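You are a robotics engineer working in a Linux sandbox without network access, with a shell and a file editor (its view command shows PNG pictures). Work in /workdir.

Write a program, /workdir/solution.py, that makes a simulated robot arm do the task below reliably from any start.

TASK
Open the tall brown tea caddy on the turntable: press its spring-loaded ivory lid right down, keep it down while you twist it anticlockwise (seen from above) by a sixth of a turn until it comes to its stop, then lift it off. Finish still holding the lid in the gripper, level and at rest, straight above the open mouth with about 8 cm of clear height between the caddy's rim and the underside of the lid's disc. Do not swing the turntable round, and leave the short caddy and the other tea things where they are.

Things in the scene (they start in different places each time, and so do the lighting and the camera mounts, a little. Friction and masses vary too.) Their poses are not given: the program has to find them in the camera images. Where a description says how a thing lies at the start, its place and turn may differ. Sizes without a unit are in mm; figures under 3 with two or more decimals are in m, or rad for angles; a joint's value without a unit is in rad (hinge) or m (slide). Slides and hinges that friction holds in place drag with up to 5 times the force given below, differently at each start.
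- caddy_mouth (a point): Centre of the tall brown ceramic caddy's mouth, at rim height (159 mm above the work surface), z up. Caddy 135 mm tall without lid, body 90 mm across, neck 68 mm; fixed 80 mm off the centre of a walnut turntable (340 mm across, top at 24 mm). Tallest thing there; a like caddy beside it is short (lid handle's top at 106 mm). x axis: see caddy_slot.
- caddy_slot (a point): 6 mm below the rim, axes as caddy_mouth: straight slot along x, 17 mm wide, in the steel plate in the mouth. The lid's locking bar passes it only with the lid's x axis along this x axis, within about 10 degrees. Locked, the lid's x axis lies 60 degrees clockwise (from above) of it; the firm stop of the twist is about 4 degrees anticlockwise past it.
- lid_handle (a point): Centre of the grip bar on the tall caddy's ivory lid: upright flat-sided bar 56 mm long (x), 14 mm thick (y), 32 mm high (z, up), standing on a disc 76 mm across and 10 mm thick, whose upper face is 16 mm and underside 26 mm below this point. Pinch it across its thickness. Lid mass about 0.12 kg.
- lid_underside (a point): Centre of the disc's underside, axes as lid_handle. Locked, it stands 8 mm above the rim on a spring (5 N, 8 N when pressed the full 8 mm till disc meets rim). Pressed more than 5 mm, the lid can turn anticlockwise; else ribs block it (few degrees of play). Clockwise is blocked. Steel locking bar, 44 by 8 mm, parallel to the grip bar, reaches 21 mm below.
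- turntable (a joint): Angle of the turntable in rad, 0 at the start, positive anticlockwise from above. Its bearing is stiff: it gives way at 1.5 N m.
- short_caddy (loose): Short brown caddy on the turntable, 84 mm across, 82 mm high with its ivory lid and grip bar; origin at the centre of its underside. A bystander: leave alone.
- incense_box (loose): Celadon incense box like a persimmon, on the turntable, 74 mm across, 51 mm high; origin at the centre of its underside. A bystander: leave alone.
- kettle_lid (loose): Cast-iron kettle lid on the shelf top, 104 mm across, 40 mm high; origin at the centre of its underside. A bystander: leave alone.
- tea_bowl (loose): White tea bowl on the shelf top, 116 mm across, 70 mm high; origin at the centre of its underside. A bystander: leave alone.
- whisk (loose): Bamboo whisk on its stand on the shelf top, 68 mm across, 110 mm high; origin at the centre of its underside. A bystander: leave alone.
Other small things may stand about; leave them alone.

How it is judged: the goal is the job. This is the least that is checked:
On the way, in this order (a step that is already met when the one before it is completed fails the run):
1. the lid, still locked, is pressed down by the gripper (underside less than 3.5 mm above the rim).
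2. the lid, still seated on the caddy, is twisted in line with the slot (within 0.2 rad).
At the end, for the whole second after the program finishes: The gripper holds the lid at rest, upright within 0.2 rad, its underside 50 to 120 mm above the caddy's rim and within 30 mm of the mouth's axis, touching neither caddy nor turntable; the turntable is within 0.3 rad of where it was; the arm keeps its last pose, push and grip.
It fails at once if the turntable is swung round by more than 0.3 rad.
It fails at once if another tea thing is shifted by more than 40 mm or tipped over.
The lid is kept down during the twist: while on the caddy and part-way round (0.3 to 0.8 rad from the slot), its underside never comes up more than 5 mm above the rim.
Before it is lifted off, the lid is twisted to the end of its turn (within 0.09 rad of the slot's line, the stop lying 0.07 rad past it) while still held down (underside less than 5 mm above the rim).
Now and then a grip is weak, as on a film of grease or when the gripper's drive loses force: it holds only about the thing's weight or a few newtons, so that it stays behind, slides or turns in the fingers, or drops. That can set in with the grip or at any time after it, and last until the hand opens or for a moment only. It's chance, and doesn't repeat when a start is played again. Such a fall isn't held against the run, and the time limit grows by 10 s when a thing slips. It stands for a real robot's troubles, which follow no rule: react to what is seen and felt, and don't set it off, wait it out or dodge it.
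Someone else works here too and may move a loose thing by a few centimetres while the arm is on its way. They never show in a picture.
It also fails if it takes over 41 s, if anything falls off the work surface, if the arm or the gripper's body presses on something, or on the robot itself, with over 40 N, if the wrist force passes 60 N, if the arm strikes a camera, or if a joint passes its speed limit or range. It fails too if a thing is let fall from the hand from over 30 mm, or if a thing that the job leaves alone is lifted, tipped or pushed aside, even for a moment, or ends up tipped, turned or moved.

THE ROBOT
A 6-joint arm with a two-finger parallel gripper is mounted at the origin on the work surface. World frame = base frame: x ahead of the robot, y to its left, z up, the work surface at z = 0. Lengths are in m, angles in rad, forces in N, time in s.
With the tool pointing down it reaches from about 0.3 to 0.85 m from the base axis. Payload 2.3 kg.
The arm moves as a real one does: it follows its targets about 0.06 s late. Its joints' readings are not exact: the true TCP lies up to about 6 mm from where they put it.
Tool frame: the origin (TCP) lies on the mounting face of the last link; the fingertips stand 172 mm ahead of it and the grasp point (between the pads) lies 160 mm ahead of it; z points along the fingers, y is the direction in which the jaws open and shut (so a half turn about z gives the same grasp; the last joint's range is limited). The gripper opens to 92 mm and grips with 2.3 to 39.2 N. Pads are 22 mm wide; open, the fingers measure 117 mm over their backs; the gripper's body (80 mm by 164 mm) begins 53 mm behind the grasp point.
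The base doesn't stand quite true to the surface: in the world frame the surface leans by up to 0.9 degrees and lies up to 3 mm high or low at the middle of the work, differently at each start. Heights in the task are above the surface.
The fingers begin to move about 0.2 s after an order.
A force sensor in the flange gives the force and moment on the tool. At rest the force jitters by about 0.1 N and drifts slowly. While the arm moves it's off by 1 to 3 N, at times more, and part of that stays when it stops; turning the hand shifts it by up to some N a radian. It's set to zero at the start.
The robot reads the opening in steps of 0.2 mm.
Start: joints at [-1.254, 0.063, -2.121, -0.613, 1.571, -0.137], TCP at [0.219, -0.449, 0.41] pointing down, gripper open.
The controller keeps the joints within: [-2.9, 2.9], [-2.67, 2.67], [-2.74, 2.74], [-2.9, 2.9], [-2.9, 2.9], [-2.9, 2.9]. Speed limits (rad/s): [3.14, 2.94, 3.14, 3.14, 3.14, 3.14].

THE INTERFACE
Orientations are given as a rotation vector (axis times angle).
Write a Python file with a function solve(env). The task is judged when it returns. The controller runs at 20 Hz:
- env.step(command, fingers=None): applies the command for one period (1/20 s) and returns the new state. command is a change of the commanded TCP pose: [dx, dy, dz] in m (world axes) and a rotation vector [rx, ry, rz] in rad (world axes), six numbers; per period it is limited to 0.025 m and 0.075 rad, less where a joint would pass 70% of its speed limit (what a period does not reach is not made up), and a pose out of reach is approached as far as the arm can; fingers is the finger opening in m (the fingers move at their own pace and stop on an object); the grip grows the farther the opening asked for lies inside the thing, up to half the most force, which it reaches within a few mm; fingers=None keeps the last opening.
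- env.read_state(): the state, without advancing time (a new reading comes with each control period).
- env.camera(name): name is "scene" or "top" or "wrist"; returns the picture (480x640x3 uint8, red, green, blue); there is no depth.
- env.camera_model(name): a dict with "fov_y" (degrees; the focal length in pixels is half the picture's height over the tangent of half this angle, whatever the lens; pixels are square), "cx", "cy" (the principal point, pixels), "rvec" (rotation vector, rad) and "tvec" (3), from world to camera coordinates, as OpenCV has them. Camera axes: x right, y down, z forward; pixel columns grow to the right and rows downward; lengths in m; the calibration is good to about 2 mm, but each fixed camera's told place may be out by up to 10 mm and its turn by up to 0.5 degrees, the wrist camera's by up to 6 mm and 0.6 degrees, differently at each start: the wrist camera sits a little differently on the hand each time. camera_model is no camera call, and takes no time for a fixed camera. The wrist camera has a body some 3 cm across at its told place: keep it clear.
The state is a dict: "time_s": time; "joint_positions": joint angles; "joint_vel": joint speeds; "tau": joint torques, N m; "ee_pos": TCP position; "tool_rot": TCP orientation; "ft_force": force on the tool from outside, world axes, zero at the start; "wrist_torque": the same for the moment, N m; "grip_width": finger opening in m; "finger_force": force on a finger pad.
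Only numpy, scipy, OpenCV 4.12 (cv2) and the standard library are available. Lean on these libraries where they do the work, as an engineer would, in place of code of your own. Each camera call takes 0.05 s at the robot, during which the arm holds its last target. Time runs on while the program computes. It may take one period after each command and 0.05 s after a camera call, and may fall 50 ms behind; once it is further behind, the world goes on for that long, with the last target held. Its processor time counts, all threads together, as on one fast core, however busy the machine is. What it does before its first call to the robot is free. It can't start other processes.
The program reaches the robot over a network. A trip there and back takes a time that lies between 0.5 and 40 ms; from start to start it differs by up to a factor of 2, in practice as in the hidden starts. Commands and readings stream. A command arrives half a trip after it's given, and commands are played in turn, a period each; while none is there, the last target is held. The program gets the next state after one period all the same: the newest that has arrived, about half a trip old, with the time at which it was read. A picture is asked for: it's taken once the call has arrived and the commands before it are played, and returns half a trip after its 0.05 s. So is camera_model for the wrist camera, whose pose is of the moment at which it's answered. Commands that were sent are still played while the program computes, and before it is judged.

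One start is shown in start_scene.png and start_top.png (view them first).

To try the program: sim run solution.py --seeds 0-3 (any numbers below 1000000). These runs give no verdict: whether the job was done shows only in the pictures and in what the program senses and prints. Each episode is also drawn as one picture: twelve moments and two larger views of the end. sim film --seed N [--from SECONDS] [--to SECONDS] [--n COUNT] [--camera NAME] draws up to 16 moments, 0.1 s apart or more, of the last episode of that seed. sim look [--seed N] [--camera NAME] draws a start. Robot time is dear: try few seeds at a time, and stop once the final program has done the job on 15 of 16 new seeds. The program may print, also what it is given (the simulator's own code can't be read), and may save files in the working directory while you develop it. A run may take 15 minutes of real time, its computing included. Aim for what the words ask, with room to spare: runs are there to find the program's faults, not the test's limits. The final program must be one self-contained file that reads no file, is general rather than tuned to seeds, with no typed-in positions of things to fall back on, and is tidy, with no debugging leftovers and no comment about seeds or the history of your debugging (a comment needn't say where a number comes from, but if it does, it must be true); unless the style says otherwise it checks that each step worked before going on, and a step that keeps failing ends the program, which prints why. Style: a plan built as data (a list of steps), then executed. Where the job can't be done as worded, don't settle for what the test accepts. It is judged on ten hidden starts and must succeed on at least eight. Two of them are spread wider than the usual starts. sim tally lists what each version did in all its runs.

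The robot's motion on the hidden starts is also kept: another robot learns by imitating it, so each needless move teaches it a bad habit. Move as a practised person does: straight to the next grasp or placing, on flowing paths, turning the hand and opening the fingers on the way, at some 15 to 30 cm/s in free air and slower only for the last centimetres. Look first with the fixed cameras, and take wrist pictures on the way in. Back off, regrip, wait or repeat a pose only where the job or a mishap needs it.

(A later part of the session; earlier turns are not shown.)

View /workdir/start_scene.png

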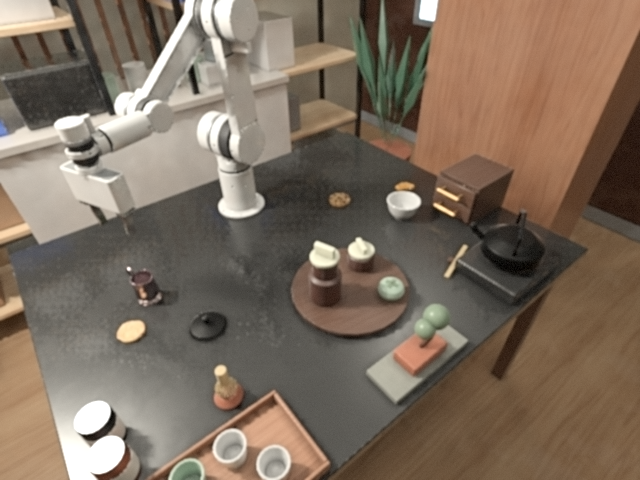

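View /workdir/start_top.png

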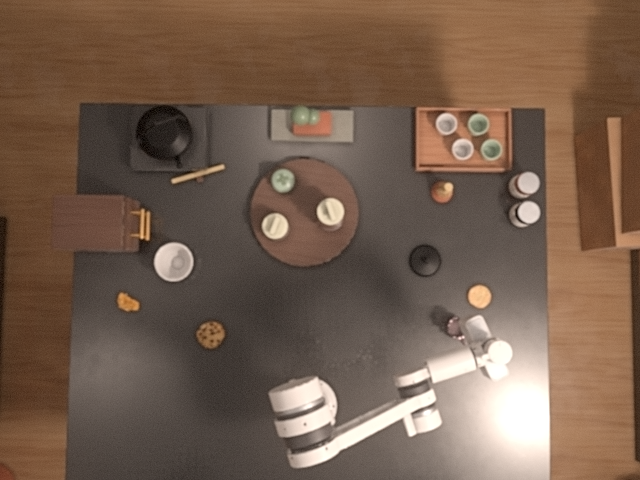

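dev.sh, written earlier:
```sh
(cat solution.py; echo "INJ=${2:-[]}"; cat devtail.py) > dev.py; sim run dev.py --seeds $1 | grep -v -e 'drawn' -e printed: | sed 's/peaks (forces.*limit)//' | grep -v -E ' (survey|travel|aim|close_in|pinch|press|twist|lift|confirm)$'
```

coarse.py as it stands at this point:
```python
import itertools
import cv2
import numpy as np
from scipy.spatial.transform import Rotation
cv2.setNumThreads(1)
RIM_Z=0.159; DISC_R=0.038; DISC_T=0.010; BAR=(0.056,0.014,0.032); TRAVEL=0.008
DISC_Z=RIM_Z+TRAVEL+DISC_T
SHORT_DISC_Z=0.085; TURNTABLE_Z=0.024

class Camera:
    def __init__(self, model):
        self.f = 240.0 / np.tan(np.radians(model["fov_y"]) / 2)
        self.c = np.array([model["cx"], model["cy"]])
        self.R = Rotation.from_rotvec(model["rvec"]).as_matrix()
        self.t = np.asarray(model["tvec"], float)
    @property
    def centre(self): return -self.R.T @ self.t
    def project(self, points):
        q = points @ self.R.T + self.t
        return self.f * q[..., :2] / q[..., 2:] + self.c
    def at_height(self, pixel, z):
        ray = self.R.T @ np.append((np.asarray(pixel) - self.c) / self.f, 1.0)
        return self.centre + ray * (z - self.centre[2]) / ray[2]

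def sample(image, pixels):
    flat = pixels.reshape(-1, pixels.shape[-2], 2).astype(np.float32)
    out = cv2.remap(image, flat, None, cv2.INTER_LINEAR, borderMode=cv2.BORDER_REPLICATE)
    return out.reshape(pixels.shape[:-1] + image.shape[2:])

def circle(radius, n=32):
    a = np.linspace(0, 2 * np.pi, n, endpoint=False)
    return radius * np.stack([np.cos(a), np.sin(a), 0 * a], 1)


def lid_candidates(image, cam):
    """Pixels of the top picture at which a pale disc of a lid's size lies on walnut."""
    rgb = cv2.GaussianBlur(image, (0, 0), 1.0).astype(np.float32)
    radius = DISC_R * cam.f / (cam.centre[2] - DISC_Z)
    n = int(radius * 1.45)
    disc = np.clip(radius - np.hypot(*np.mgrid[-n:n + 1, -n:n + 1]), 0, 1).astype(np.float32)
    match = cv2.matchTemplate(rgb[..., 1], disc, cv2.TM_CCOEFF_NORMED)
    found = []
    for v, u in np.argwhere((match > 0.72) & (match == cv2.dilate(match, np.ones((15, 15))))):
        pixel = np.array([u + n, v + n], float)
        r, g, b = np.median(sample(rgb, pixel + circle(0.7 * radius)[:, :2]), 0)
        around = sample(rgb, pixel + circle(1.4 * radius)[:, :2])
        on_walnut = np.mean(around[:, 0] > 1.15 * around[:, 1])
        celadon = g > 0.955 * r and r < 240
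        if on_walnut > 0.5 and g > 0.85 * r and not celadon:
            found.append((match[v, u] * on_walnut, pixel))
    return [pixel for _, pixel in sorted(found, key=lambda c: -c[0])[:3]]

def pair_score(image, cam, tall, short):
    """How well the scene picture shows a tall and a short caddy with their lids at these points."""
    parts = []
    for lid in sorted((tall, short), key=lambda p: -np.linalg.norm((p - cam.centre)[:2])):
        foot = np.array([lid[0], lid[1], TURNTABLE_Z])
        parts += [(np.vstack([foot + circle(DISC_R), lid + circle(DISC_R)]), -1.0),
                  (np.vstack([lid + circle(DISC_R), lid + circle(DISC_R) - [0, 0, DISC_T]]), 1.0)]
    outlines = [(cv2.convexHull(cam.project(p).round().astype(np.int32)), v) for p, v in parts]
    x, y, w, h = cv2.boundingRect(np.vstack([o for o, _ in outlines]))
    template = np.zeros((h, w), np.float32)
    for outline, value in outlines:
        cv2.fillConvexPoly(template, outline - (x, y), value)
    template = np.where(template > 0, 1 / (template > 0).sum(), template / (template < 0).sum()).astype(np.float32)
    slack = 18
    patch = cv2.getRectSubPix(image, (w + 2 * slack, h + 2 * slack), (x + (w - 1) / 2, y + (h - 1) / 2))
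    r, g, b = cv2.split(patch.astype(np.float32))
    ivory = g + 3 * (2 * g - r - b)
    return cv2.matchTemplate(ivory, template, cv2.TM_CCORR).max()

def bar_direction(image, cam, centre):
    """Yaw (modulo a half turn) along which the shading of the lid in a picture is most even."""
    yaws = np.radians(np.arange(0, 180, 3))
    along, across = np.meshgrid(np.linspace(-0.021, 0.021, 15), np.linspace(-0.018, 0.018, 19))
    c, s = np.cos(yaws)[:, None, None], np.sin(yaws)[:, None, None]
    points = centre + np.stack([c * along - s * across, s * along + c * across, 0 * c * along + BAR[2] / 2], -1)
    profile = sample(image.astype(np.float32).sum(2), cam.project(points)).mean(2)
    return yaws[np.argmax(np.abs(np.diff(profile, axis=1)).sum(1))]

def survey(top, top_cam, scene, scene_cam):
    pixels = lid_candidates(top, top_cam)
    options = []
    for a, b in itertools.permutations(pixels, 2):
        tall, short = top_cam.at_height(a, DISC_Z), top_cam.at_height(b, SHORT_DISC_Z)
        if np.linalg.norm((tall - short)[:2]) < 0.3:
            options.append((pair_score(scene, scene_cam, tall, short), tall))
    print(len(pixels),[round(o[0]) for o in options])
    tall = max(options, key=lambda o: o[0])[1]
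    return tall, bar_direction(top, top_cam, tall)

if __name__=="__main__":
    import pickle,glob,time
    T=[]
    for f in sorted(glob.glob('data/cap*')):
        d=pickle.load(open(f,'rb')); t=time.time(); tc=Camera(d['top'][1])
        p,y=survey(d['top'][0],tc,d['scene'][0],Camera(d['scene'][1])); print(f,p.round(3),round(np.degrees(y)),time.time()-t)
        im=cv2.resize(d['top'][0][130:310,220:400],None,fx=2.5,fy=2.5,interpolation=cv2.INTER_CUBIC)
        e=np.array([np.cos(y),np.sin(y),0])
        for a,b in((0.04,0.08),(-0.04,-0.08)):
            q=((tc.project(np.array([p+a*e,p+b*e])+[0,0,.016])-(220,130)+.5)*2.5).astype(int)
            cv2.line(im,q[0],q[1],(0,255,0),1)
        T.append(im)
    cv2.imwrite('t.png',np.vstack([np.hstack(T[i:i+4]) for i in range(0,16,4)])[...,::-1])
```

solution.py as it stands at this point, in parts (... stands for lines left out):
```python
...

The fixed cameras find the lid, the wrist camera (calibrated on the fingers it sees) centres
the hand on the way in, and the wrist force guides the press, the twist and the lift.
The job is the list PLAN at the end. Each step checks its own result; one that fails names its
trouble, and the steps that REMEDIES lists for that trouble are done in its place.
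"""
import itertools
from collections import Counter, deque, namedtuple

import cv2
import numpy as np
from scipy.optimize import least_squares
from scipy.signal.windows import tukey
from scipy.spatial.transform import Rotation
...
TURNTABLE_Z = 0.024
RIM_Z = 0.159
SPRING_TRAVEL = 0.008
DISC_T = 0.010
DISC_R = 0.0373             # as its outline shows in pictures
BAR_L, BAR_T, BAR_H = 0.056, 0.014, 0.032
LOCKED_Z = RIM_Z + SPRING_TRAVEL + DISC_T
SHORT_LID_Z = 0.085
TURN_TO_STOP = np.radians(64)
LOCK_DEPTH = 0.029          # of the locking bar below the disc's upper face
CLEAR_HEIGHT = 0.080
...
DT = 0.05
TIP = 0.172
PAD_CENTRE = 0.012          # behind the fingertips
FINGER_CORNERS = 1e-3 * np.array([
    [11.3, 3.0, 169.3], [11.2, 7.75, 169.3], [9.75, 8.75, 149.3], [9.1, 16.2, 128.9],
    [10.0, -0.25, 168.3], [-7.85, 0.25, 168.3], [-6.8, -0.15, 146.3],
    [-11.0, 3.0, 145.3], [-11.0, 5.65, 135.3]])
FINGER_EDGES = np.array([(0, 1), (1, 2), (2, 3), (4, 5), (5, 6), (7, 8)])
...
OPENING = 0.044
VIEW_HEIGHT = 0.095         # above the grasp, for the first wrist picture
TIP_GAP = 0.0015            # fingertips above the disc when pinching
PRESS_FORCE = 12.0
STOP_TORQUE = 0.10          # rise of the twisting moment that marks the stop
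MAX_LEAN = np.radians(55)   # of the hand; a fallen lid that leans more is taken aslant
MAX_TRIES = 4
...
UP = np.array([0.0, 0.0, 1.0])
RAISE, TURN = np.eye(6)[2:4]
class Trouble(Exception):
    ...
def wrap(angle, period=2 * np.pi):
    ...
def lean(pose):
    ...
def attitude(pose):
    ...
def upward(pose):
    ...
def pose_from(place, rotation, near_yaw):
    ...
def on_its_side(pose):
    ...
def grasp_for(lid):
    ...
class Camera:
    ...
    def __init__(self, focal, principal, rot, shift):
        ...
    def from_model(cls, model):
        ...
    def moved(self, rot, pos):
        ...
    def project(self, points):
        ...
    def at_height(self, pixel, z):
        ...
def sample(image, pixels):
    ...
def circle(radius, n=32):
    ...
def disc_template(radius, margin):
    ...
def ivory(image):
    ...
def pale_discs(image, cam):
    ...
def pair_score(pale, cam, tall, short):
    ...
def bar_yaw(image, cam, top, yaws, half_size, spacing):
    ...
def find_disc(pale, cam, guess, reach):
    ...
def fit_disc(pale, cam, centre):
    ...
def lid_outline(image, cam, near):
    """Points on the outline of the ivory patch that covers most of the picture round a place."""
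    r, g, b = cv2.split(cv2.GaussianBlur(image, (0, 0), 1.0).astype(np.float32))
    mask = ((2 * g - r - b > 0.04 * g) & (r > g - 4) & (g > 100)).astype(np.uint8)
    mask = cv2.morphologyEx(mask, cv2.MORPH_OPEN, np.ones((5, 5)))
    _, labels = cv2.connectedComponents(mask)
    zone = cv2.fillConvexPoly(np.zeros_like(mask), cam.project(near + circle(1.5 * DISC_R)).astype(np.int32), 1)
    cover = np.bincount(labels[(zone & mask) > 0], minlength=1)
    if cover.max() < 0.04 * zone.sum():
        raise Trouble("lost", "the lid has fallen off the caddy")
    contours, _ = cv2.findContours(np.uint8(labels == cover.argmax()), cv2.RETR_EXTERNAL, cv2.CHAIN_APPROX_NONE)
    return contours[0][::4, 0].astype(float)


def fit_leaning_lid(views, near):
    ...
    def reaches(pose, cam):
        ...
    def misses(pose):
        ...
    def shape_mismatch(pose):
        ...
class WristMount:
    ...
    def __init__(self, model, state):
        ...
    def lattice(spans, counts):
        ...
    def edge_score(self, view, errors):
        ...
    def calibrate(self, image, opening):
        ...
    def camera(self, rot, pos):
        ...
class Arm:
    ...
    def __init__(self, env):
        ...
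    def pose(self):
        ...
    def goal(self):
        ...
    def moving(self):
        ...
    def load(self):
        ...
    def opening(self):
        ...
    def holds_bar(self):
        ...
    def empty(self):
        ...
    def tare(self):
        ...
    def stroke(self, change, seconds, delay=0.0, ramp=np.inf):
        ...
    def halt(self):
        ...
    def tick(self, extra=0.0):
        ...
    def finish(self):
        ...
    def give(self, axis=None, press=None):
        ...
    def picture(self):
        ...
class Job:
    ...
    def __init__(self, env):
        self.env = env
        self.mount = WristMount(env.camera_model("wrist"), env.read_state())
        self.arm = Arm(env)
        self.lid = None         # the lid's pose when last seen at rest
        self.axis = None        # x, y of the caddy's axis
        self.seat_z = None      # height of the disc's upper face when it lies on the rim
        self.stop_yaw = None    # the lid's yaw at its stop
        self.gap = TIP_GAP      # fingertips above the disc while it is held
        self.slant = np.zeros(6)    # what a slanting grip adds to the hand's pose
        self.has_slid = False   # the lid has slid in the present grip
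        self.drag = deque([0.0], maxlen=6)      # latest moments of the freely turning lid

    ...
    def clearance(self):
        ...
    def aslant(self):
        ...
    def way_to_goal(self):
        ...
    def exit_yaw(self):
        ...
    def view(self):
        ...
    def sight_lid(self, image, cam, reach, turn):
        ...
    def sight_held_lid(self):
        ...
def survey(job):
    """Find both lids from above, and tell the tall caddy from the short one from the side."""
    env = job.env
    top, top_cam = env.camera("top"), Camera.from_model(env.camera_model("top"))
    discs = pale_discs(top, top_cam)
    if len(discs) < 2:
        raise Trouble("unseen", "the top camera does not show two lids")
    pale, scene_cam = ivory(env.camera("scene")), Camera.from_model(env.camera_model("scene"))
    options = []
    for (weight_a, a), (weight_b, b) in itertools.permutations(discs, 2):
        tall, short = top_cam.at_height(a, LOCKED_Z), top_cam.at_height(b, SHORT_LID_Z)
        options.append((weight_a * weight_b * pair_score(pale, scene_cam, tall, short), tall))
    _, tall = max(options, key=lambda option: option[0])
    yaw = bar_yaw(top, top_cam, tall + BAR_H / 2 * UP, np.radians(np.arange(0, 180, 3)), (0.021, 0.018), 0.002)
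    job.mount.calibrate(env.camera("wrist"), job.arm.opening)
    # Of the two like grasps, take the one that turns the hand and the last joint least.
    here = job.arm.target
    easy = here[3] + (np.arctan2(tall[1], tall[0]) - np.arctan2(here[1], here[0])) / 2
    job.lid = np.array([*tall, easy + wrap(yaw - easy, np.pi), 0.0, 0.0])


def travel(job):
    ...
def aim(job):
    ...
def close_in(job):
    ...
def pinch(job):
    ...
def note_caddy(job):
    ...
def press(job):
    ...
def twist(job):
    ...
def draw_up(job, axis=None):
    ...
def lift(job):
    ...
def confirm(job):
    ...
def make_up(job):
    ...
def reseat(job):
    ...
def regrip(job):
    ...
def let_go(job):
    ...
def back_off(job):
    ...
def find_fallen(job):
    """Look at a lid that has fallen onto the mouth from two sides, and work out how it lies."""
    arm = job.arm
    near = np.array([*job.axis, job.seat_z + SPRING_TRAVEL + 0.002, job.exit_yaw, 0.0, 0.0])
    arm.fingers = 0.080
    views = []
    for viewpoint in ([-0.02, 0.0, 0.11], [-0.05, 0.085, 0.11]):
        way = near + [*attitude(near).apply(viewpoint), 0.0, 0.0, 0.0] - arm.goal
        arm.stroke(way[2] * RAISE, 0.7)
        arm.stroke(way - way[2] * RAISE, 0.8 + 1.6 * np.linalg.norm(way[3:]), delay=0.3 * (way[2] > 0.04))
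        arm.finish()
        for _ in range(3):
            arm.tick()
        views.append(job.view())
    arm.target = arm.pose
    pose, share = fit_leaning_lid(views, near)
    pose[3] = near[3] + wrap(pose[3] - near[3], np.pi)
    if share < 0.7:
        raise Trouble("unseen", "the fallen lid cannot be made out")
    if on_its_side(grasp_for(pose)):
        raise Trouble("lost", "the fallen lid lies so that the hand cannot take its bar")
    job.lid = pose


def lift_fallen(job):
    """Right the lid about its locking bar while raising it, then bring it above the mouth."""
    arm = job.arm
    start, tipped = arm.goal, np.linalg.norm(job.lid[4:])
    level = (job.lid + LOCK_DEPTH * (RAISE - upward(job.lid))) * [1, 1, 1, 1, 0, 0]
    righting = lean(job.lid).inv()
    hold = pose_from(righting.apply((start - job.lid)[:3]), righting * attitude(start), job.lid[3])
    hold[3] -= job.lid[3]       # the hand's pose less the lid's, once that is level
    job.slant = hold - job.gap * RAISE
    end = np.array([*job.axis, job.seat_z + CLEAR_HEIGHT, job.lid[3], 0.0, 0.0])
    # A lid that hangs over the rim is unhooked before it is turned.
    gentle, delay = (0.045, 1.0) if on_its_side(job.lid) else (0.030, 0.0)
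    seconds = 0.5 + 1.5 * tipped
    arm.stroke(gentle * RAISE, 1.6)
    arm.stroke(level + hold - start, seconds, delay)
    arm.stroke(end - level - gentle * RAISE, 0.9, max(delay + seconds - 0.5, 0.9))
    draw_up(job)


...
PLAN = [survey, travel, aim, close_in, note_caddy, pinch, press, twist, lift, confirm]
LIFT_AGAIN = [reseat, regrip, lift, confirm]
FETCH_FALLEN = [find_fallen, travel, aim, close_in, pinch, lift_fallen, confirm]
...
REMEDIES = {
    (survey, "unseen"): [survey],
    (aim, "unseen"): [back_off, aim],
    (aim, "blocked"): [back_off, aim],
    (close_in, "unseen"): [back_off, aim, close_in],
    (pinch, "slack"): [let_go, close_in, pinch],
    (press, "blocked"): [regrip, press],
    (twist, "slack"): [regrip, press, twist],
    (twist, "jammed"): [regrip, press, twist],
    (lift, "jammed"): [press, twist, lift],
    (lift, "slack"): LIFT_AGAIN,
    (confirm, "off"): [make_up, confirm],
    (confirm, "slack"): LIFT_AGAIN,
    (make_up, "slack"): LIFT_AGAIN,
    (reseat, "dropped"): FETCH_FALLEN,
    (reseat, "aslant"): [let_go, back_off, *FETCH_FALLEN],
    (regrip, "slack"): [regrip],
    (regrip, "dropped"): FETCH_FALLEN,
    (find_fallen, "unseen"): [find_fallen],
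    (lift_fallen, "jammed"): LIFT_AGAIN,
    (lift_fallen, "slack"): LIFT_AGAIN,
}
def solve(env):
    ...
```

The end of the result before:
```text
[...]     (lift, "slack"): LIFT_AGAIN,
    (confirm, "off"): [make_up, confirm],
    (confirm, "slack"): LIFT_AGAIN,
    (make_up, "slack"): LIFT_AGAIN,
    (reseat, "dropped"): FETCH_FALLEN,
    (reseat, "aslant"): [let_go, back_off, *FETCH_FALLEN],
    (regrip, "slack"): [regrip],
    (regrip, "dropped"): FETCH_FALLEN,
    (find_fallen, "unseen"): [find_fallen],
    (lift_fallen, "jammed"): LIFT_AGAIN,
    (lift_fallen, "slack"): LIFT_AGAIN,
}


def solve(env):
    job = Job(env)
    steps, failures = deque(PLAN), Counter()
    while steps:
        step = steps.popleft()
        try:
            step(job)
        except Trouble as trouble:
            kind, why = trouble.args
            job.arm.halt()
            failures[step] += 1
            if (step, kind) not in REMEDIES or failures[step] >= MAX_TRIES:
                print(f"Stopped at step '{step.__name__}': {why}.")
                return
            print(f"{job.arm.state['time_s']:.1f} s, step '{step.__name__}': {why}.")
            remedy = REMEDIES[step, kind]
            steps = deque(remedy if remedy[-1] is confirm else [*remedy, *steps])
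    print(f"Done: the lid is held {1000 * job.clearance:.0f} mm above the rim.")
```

```bash
cd /workdir; python3 - <<'E'
for fn in ('solution.py','withdev.py'):
    s=open(fn).read()
    def rep(a,b):
        global s
        assert s.count(a)==1,a
        s=s.replace(a,b)
    rep("Counter, deque, namedtuple","Counter, deque")
    rep('''    zone = cv2.fillConvexPoly(np.zeros_like(mask), cam.project(near + circle(1.5 * DISC_R)).astype(np.int32), 1)
''','''    ring = cam.project(near + circle(1.5 * DISC_R)).astype(np.int32)
    zone = cv2.fillConvexPoly(np.zeros_like(mask), ring, 1)
''')
    rep('''    contours, _ = cv2.findContours(np.uint8(labels == cover.argmax()), cv2.RETR''','''    patch = np.uint8(labels == cover.argmax())
    contours, _ = cv2.findContours(patch, cv2.RETR''')
    rep('''    yaw = bar_yaw(top, top_cam, tall + BAR_H / 2 * UP, np.radians(np.arange(0, 180, 3)), (0.021''','''    yaws = np.radians(np.arange(0, 180, 3))
    yaw = bar_yaw(top, top_cam, tall + BAR_H / 2 * UP, yaws, (0.021''')
    rep('''    start, tipped = arm.goal, np''','''    start = arm.target = arm.pose   # at the edge of its reach the hand may have stopped short
    tipped = np''')
    rep('''    arm.target = arm.pose
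    pose, share''','''    arm.target = arm.pose       # at rest, so drop what earlier commands did not reach
    pose, share''')
    a=s.index("        self.lid = None  "); b=s.index("\n    @property",a)
    s=s[:a]+'''        self.lid = None             # the lid's pose when last seen at rest
        self.axis = None            # x, y of the caddy's axis
        self.seat_z = None          # height of the disc's upper face when it lies on the rim
        self.stop_yaw = None        # the lid's yaw at its stop
        self.gap = TIP_GAP          # fingertips above the disc while it is held
        self.slant = np.zeros(6)    # what a slanting grip adds to the hand's pose
        self.has_slid = False       # the lid has slid in the present grip
        self.drag = deque([0.0], maxlen=6)  # latest moments of the freely turning lid
'''+s[b:]
    open(fn,'w').write(s)
E
python3 -m pyflakes solution.py; grep -n -i -e dev -e seed solution.py; wc -l solution.py
cat > chk2.py <<'E'
import pickle,glob,numpy as np,solution as S
np.set_printoptions(precision=1,suppress=True,floatmode='fixed',sign=' ')
for f in sorted(glob.glob('data/d*.pkl')):
    d=pickle.load(open(f,'rb')); P=[p for p in d['pics'] if p[0]=='wrist'][:3]
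    m=S.WristMount.__new__(S.WristMount); m.told=S.Camera.__new__(S.Camera); m.told.__dict__=d['told']; m.trials=m.lattice([.008,.007,.008],[17,15,9]); m.scores=0.; m.views=[]; E=[]
    for p in P: m.calibrate(p[1],p[3]['grip_width']); E.append(m.error*1e3)
    print(f[6:11],E[0]-E[2],E[1]-E[2])
E
python3 chk2.py | paste - -
```

```text
816 solution.py
01143 [ 0.3  0.0 -0.7] [ 0.0  0.0  0.0]	08185 [ 0.0  0.3  0.0] [ 0.0  0.0  0.0]
19956 [ 0.0 -0.3  0.0] [ 0.0  0.0  0.0]	31849 [ 0.0  0.3  0.0] [ 0.0  0.3  0.0]
34229 [ 0.0  0.0  0.7] [ 0.0  0.0  0.0]	34392 [ 0.0  0.3  0.0] [ 0.0  0.0  0.0]
35521 [ 0.3  0.3  0.0] [ 0.3  0.3 -0.7]	37166 [-1.7  2.3 -3.3] [ 0.0  0.0  0.0]
37812 [ 0.0  0.0  0.0] [ 0.0  0.0  0.0]	40223 [ 0.0  0.0 -0.7] [ 0.0  0.0  0.0]
40449 [-3.7  0.7 -0.7] [ 0.0  0.0 -0.7]	50249 [ 0.3  0.0 -0.7] [ 0.3  0.0 -0.7]
51327 [ 0.0  0.0  0.0] [ 0.0  0.0  0.0]	53848 [ 0.0  0.3  0.0] [ 0.0  0.0  0.0]
57257 [ 0.3  0.0 -1.3] [ 0.0  0.0  0.0]	58129 [ 0.0  0.0  0.0] [ 0.0  0.0  0.0]
58782 [ 0.0  0.0  0.0] [ 0.0  0.0  0.0]	60100 [ 0.3  0.0 -0.7] [ 0.3  0.0 -0.7]
61265 [ 0.0  0.0  0.0] [ 0.0  0.0  0.0]	67739 [ 0.0  0.0  0.0] [ 0.0  0.0  0.0]
68059 [ 0.0  0.0  0.0] [ 0.0  0.0  0.0]	75961 [ 0.0  0.0  0.0] [ 0.0  0.0  0.0]
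76350 [ 0.0  0.0  0.7] [ 0.0  0.0  0.0]	79348 [ 0.3  0.3  0.0] [ 0.0  0.0  0.0]
87822 [ 0.0  0.3  0.0] [ 0.0  0.0  0.0]	90449 [ 0.0 -0.3  0.0] [ 0.0 -0.3  0.0]
90812 [ 0.0  0.0  0.0] [ 0.0  0.0  0.0]	95346 [ 0.0  0.0  0.0] [ 0.0  0.0  0.0]
```

```bash
cd /workdir; sim run solution.py --seeds 1000-1007 | grep -v printed: | sed 's/peaks (forces.*limit)//';  sim run solution.py --seeds 1008-1015 | grep -v printed: | sed 's/peaks (forces.*limit)//'
```

```text
seed 1000: ran (9.55 s)
  : {'wrist_N': 15.65, 'joint_speed': 0.29}
    Done: the lid is held 81 mm above the rim.
seed 1001: ran (11.68 s)
  : {'wrist_N': 14.11, 'joint_speed': 0.34}
    7.2 s, step 'lift': the grip gave way in the lift.
    8.1 s, step 'lift': the grip gave way in the lift.
    Done: the lid is held 80 mm above the rim.
seed 1002: ran (9.77 s)
  : {'wrist_N': 16.61, 'joint_speed': 0.31}
    Done: the lid is held 81 mm above the rim.
seed 1003: ran (9.32 s)
  : {'wrist_N': 12.44, 'joint_speed': 0.29}
    Done: the lid is held 81 mm above the rim.
seed 1004: ran (9.62 s)
  : {'wrist_N': 17.01, 'joint_speed': 0.32}
    Done: the lid is held 80 mm above the rim.
seed 1005: ran (9.69 s)
  : {'wrist_N': 15.29, 'joint_speed': 0.29}
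    Done: the lid is held 81 mm above the rim.
seed 1006: ran (9.72 s)
  : {'wrist_N': 15.08, 'joint_speed': 0.29}
    Done: the lid is held 81 mm above the rim.
seed 1007: ran (10.4 s)
  : {'wrist_N': 14.97, 'joint_speed': 0.29}
    Done: the lid is held 81 mm above the rim.
seed 1000 drawn, picture: /workdir/pics/film_104_1000.png
seed 1001 drawn, picture: /workdir/pics/film_104_1001.png
seed 1002 drawn, picture: /workdir/pics/film_104_1002.png
seed 1003 drawn, picture: /workdir/pics/film_104_1003.png
seed 1004 drawn, picture: /workdir/pics/film_104_1004.png
seed 1005 drawn, picture: /workdir/pics/film_104_1005.png
seed 1006 drawn, picture: /workdir/pics/film_104_1006.png
seed 1007 drawn, picture: /workdir/pics/film_104_1007.png
8 run
seed 1008: ran (9.72 s)
  : {'wrist_N': 13.62, 'joint_speed': 0.29}
    Done: the lid is held 80 mm above the rim.
seed 1009: ran (9.87 s)
  : {'wrist_N': 13.56, 'joint_speed': 0.29}
    Done: the lid is held 80 mm above the rim.
seed 1010: ran (10.02 s)
  : {'wrist_N': 12.78, 'joint_speed': 0.29}
    Done: the lid is held 81 mm above the rim.
seed 1011: ran (10.17 s)
  : {'wrist_N': 14.63, 'joint_speed': 0.29}
    Done: the lid is held 80 mm above the rim.
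seed 1012: ran (10.18 s)
  : {'wrist_N': 14.08, 'joint_speed': 0.3}
    Done: the lid is held 80 mm above the rim.
seed 1013: ran (9.28 s)
  : {'wrist_N': 22.98, 'joint_speed': 0.29}
    Done: the lid is held 80 mm above the rim.
seed 1014: ran (9.1 s)
  : {'wrist_N': 16.12, 'joint_speed': 0.29}
    Done: the lid is held 81 mm above the rim.
seed 1015: ran (9.87 s)
  : {'wrist_N': 14.83, 'joint_speed': 0.29}
    Done: the lid is held 80 mm above the rim.
seed 1008 drawn, picture: /workdir/pics/film_112_1008.png
seed 1009 drawn, picture: /workdir/pics/film_112_1009.png
seed 1010 drawn, picture: /workdir/pics/film_112_1010.png
seed 1011 drawn, picture: /workdir/pics/film_112_1011.png
seed 1012 drawn, picture: /workdir/pics/film_112_1012.png
seed 1013 drawn, picture: /workdir/pics/film_112_1013.png
seed 1014 drawn, picture: /workdir/pics/film_112_1014.png
seed 1015 drawn, picture: /workdir/pics/film_112_1015.png
8 run
```

```bash
cd /workdir; python3 - <<'E'
import cv2,glob,numpy as np
W=[];T=[]
for f in sorted(glob.glob('pics/film_1*_10[01][0-9].png')):
    im=cv2.imread(f); W.append(cv2.resize(im[675:,:600],None,fx=.8,fy=.8,interpolation=cv2.INTER_AREA))
    T.append(cv2.resize(np.hstack([im[60:190,100:220],im[510:640,1000:1120]]),None,fx=2,fy=2,interpolation=cv2.INTER_CUBIC))
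for n,L in(('m',W),('t',T)): cv2.imwrite(n+'.png',np.vstack([np.hstack(L[i:i+4]) for i in range(0,16,4)]))
E
sim film --seed 1001 --from 4 --to 11.6 --n 16 --camera wrist; sim tally | tail -8
```

View /workdir/m.png

View /workdir/t.png

```text
picture: /workdir/pics/part_1_1001.png
version 12, dev.py: 2 runs, on seeds 26-27; peak wrist force 14 N, highest fall 36 mm, largest shift of a thing to be left alone 0 mm
version 13, dev.py: 3 runs, on seeds 17-19; peak wrist force 21 N, highest fall 53 mm, largest shift of a thing to be left alone 0 mm
version 14, dev.py: 1 runs, on seeds 27; peak wrist force 13 N, highest fall 25 mm, largest shift of a thing to be left alone 0 mm
version 15, dev.py: 2 runs, on seeds 18-19; peak wrist force 14 N, highest fall 75 mm, largest shift of a thing to be left alone 21 mm
version 16, dev.py: 1 runs, on seeds 27; peak wrist force 13 N, highest fall 25 mm, largest shift of a thing to be left alone 0 mm
version 17, dev.py: 1 runs, on seeds 19; peak wrist force 17 N, highest fall 38 mm, largest shift of a thing to be left alone 0 mm
version 18, dev.py: 1 runs, on seeds 24; peak wrist force 16 N, highest fall 0 mm, largest shift of a thing to be left alone 0 mm
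version 19, solution.py as it stands: 16 runs, on seeds 1000-1015; peak wrist force 23 N, highest fall 0 mm, largest shift of a thing to be left alone 0 mm
```

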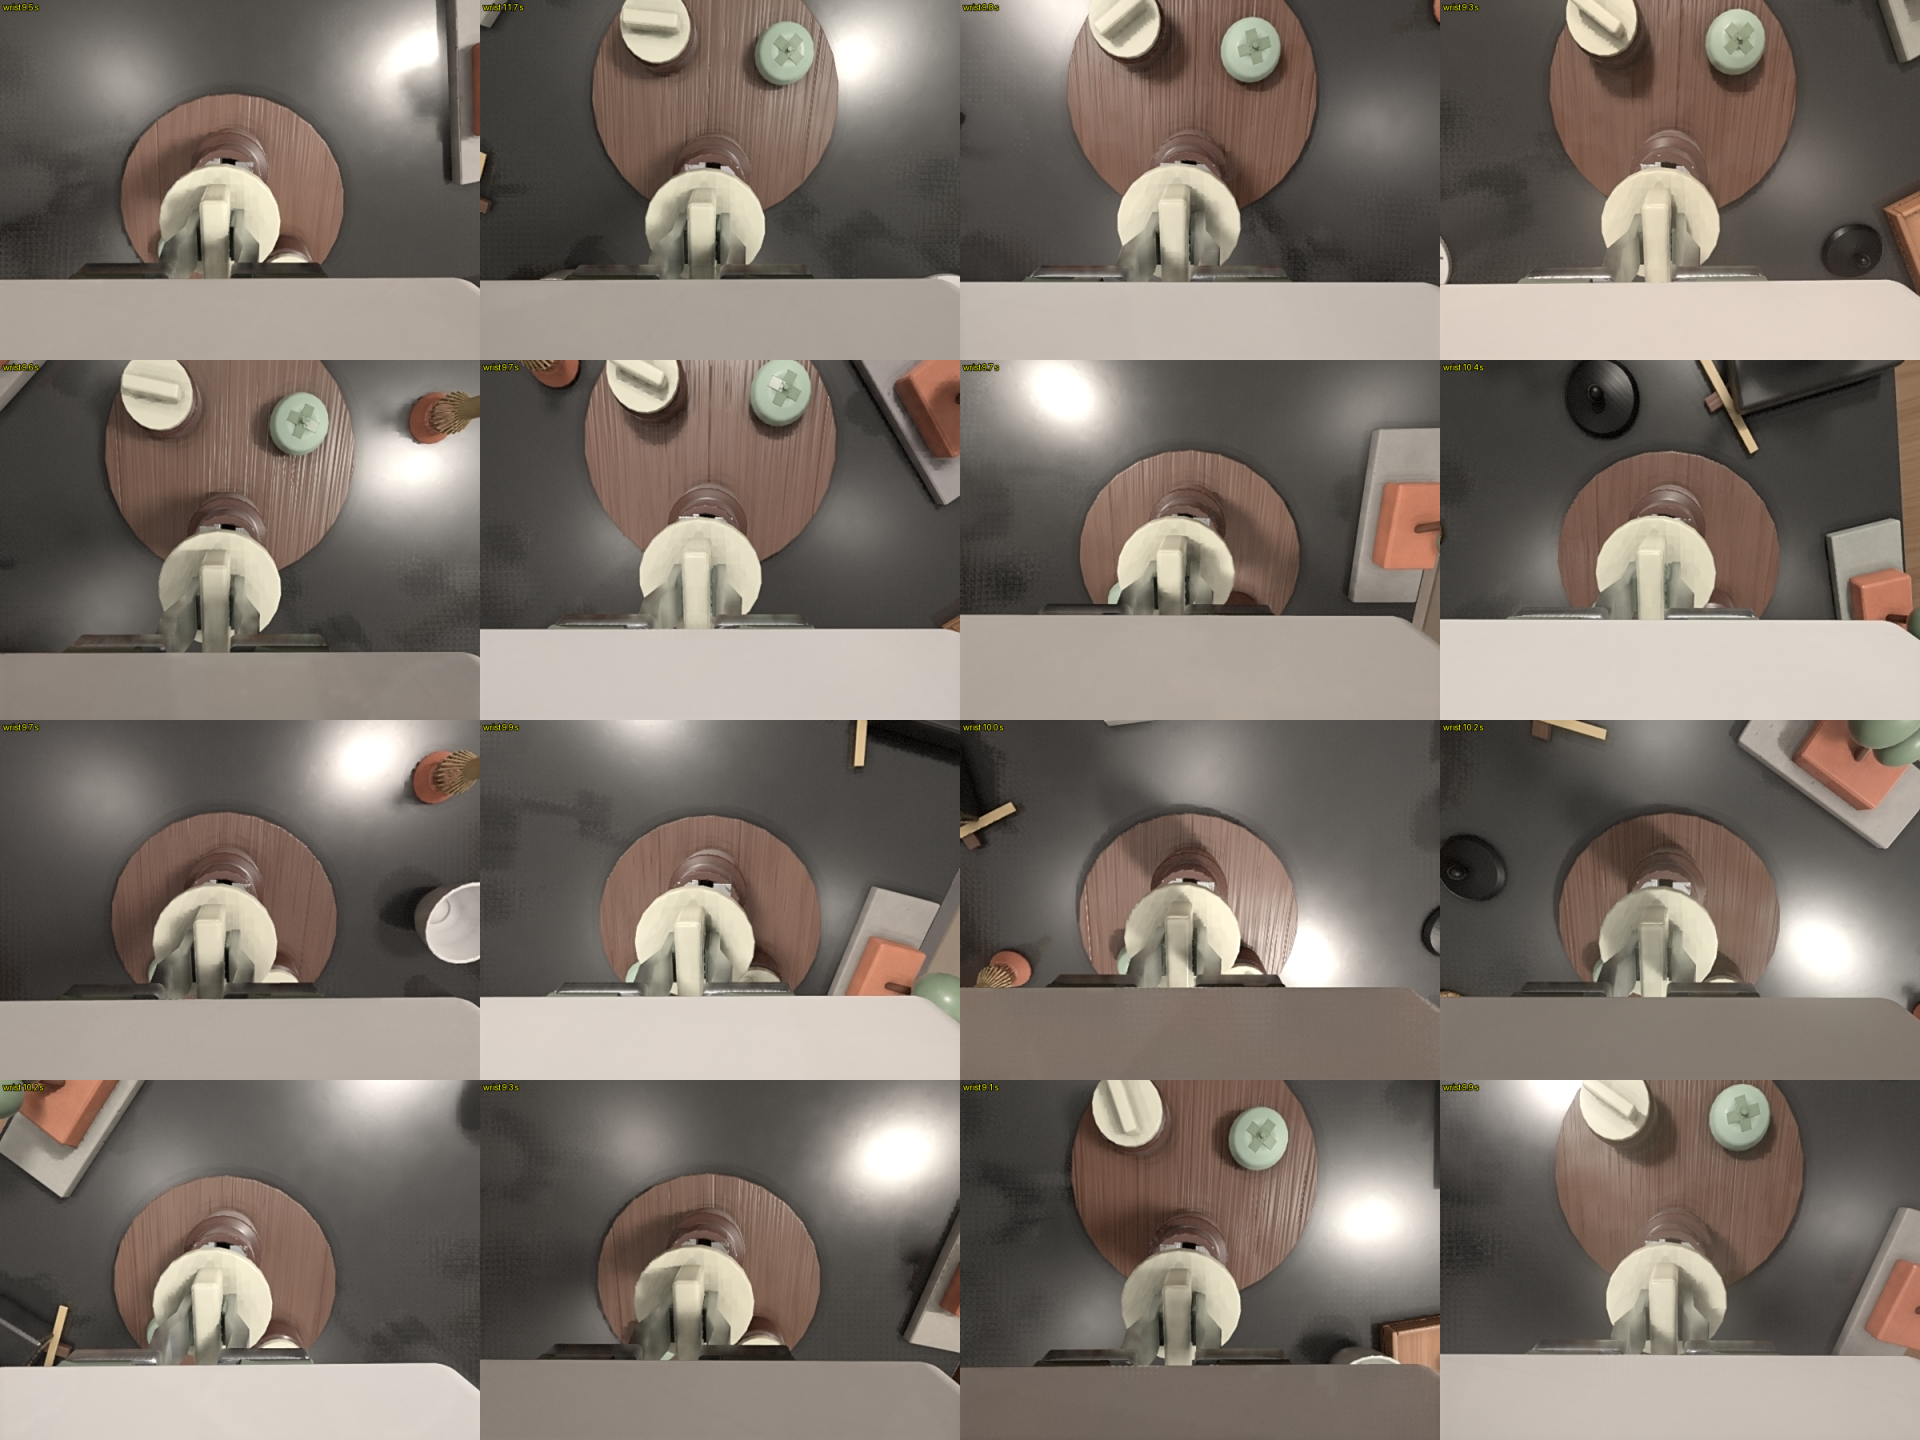

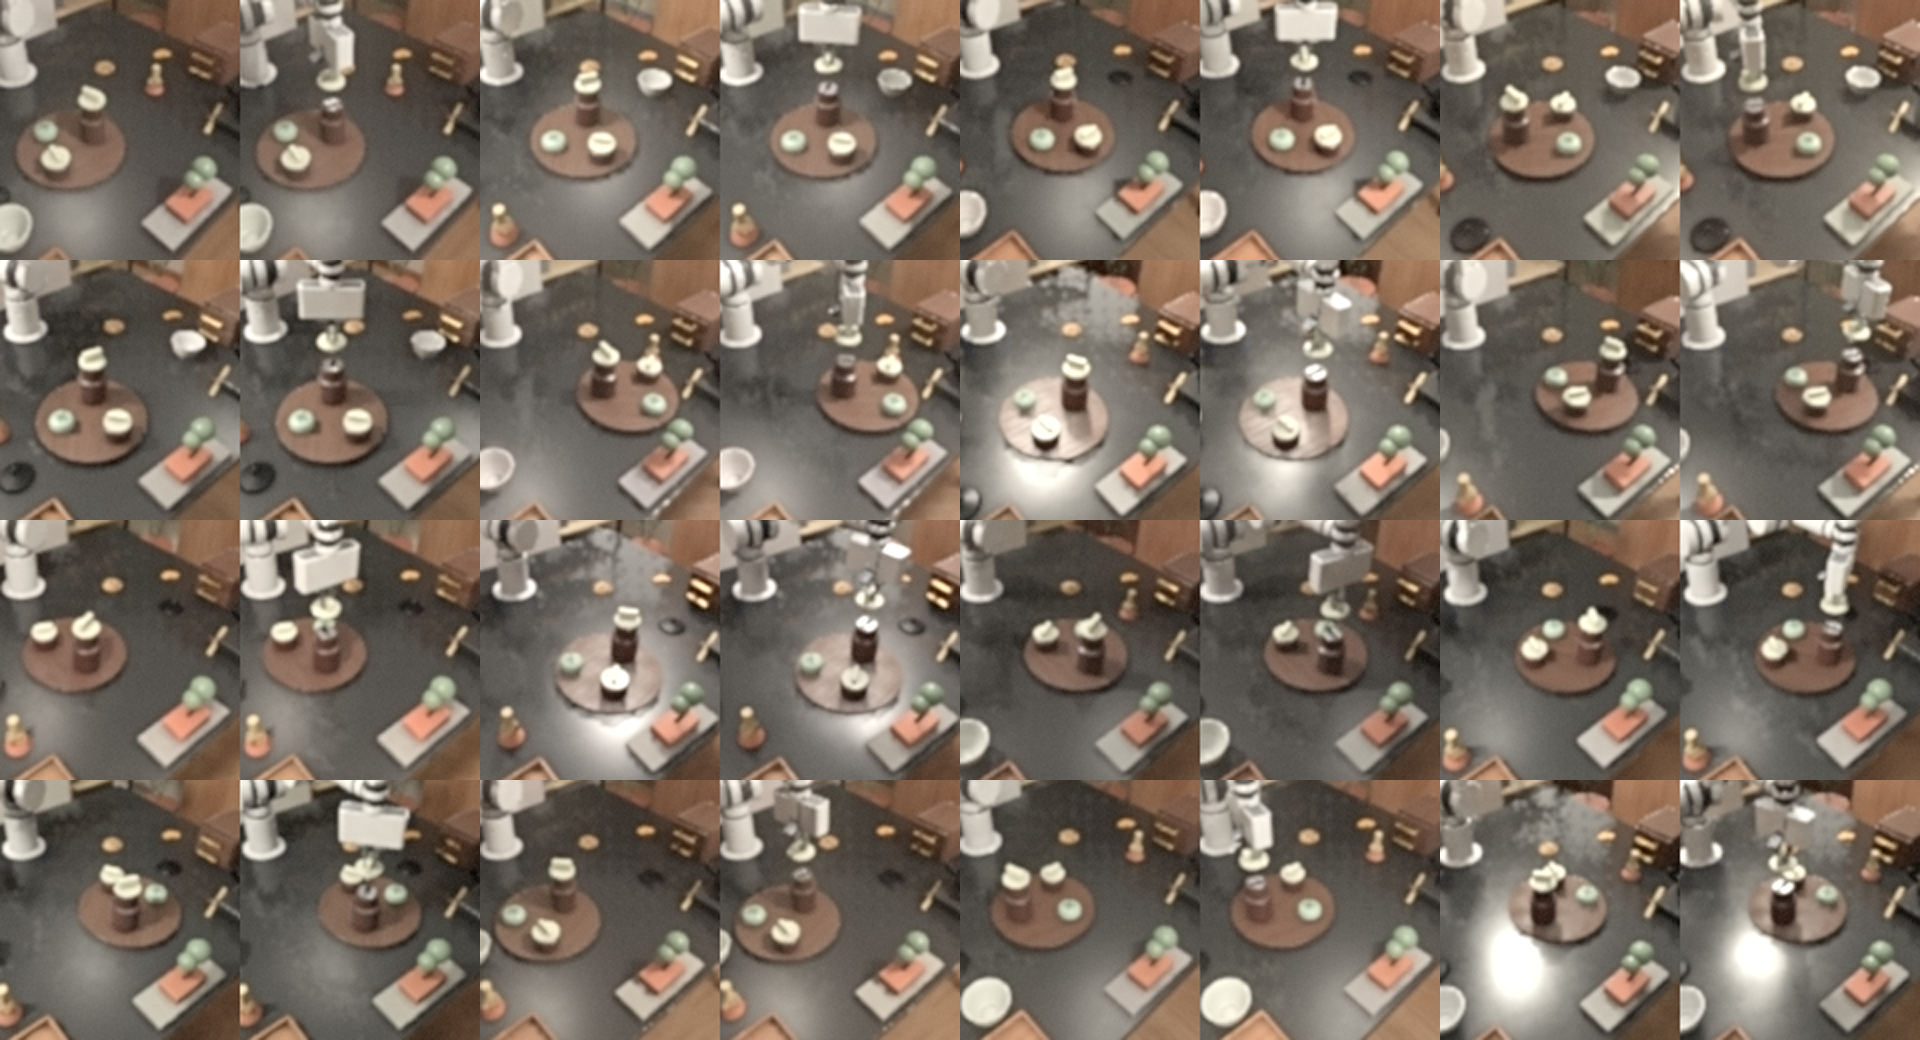

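```bash
cd /workdir; sim tally; mkdir -p dev_files; mv an3.py an4.py cap.py chk*.py coarse.py dev.py dev.sh devtail.py ex*.py fing*.py keep1.py show.py v?.py withdev.py wrist.py m.png t.png s.png data dev_files/; rm -rf __pycache__; ls; grep -n -e "open(" -e "^import" -e "^from" solution.py
```

```text
versions 1-7: 75 runs
version 8, dev.py: 2 runs, on seeds 20-21; peak wrist force 15 N, highest fall 0 mm, largest shift of a thing to be left alone 0 mm
version 9, dev.py: 4 runs, on seeds 16-19; peak wrist force 20 N, highest fall 56 mm, largest shift of a thing to be left alone 0 mm
version 10, dev.py: 2 runs, on seeds 22-23; peak wrist force 21 N, highest fall 0 mm, largest shift of a thing to be left alone 0 mm
version 11, dev.py: 2 runs, on seeds 24-25; peak wrist force 17 N, highest fall 0 mm, largest shift of a thing to be left alone 0 mm
version 12, dev.py: 2 runs, on seeds 26-27; peak wrist force 14 N, highest fall 36 mm, largest shift of a thing to be left alone 0 mm
version 13, dev.py: 3 runs, on seeds 17-19; peak wrist force 21 N, highest fall 53 mm, largest shift of a thing to be left alone 0 mm
version 14, dev.py: 1 runs, on seeds 27; peak wrist force 13 N, highest fall 25 mm, largest shift of a thing to be left alone 0 mm
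version 15, dev.py: 2 runs, on seeds 18-19; peak wrist force 14 N, highest fall 75 mm, largest shift of a thing to be left alone 21 mm
version 16, dev.py: 1 runs, on seeds 27; peak wrist force 13 N, highest fall 25 mm, largest shift of a thing to be left alone 0 mm
version 17, dev.py: 1 runs, on seeds 19; peak wrist force 17 N, highest fall 38 mm, largest shift of a thing to be left alone 0 mm
version 18, dev.py: 1 runs, on seeds 24; peak wrist force 16 N, highest fall 0 mm, largest shift of a thing to be left alone 0 mm
version 19, solution.py as it stands: 16 runs, on seeds 1000-1015; peak wrist force 23 N, highest fall 0 mm, largest shift of a thing to be left alone 0 mm
dev_files
pics
solution.py
start_scene.png
start_top.png
8:import itertools
9:from collections import Counter, deque
11:import cv2
12:import numpy as np
13:from scipy.optimize import least_squares
14:from scipy.signal.windows import tukey
15:from scipy.spatial.transform import Rotation
```

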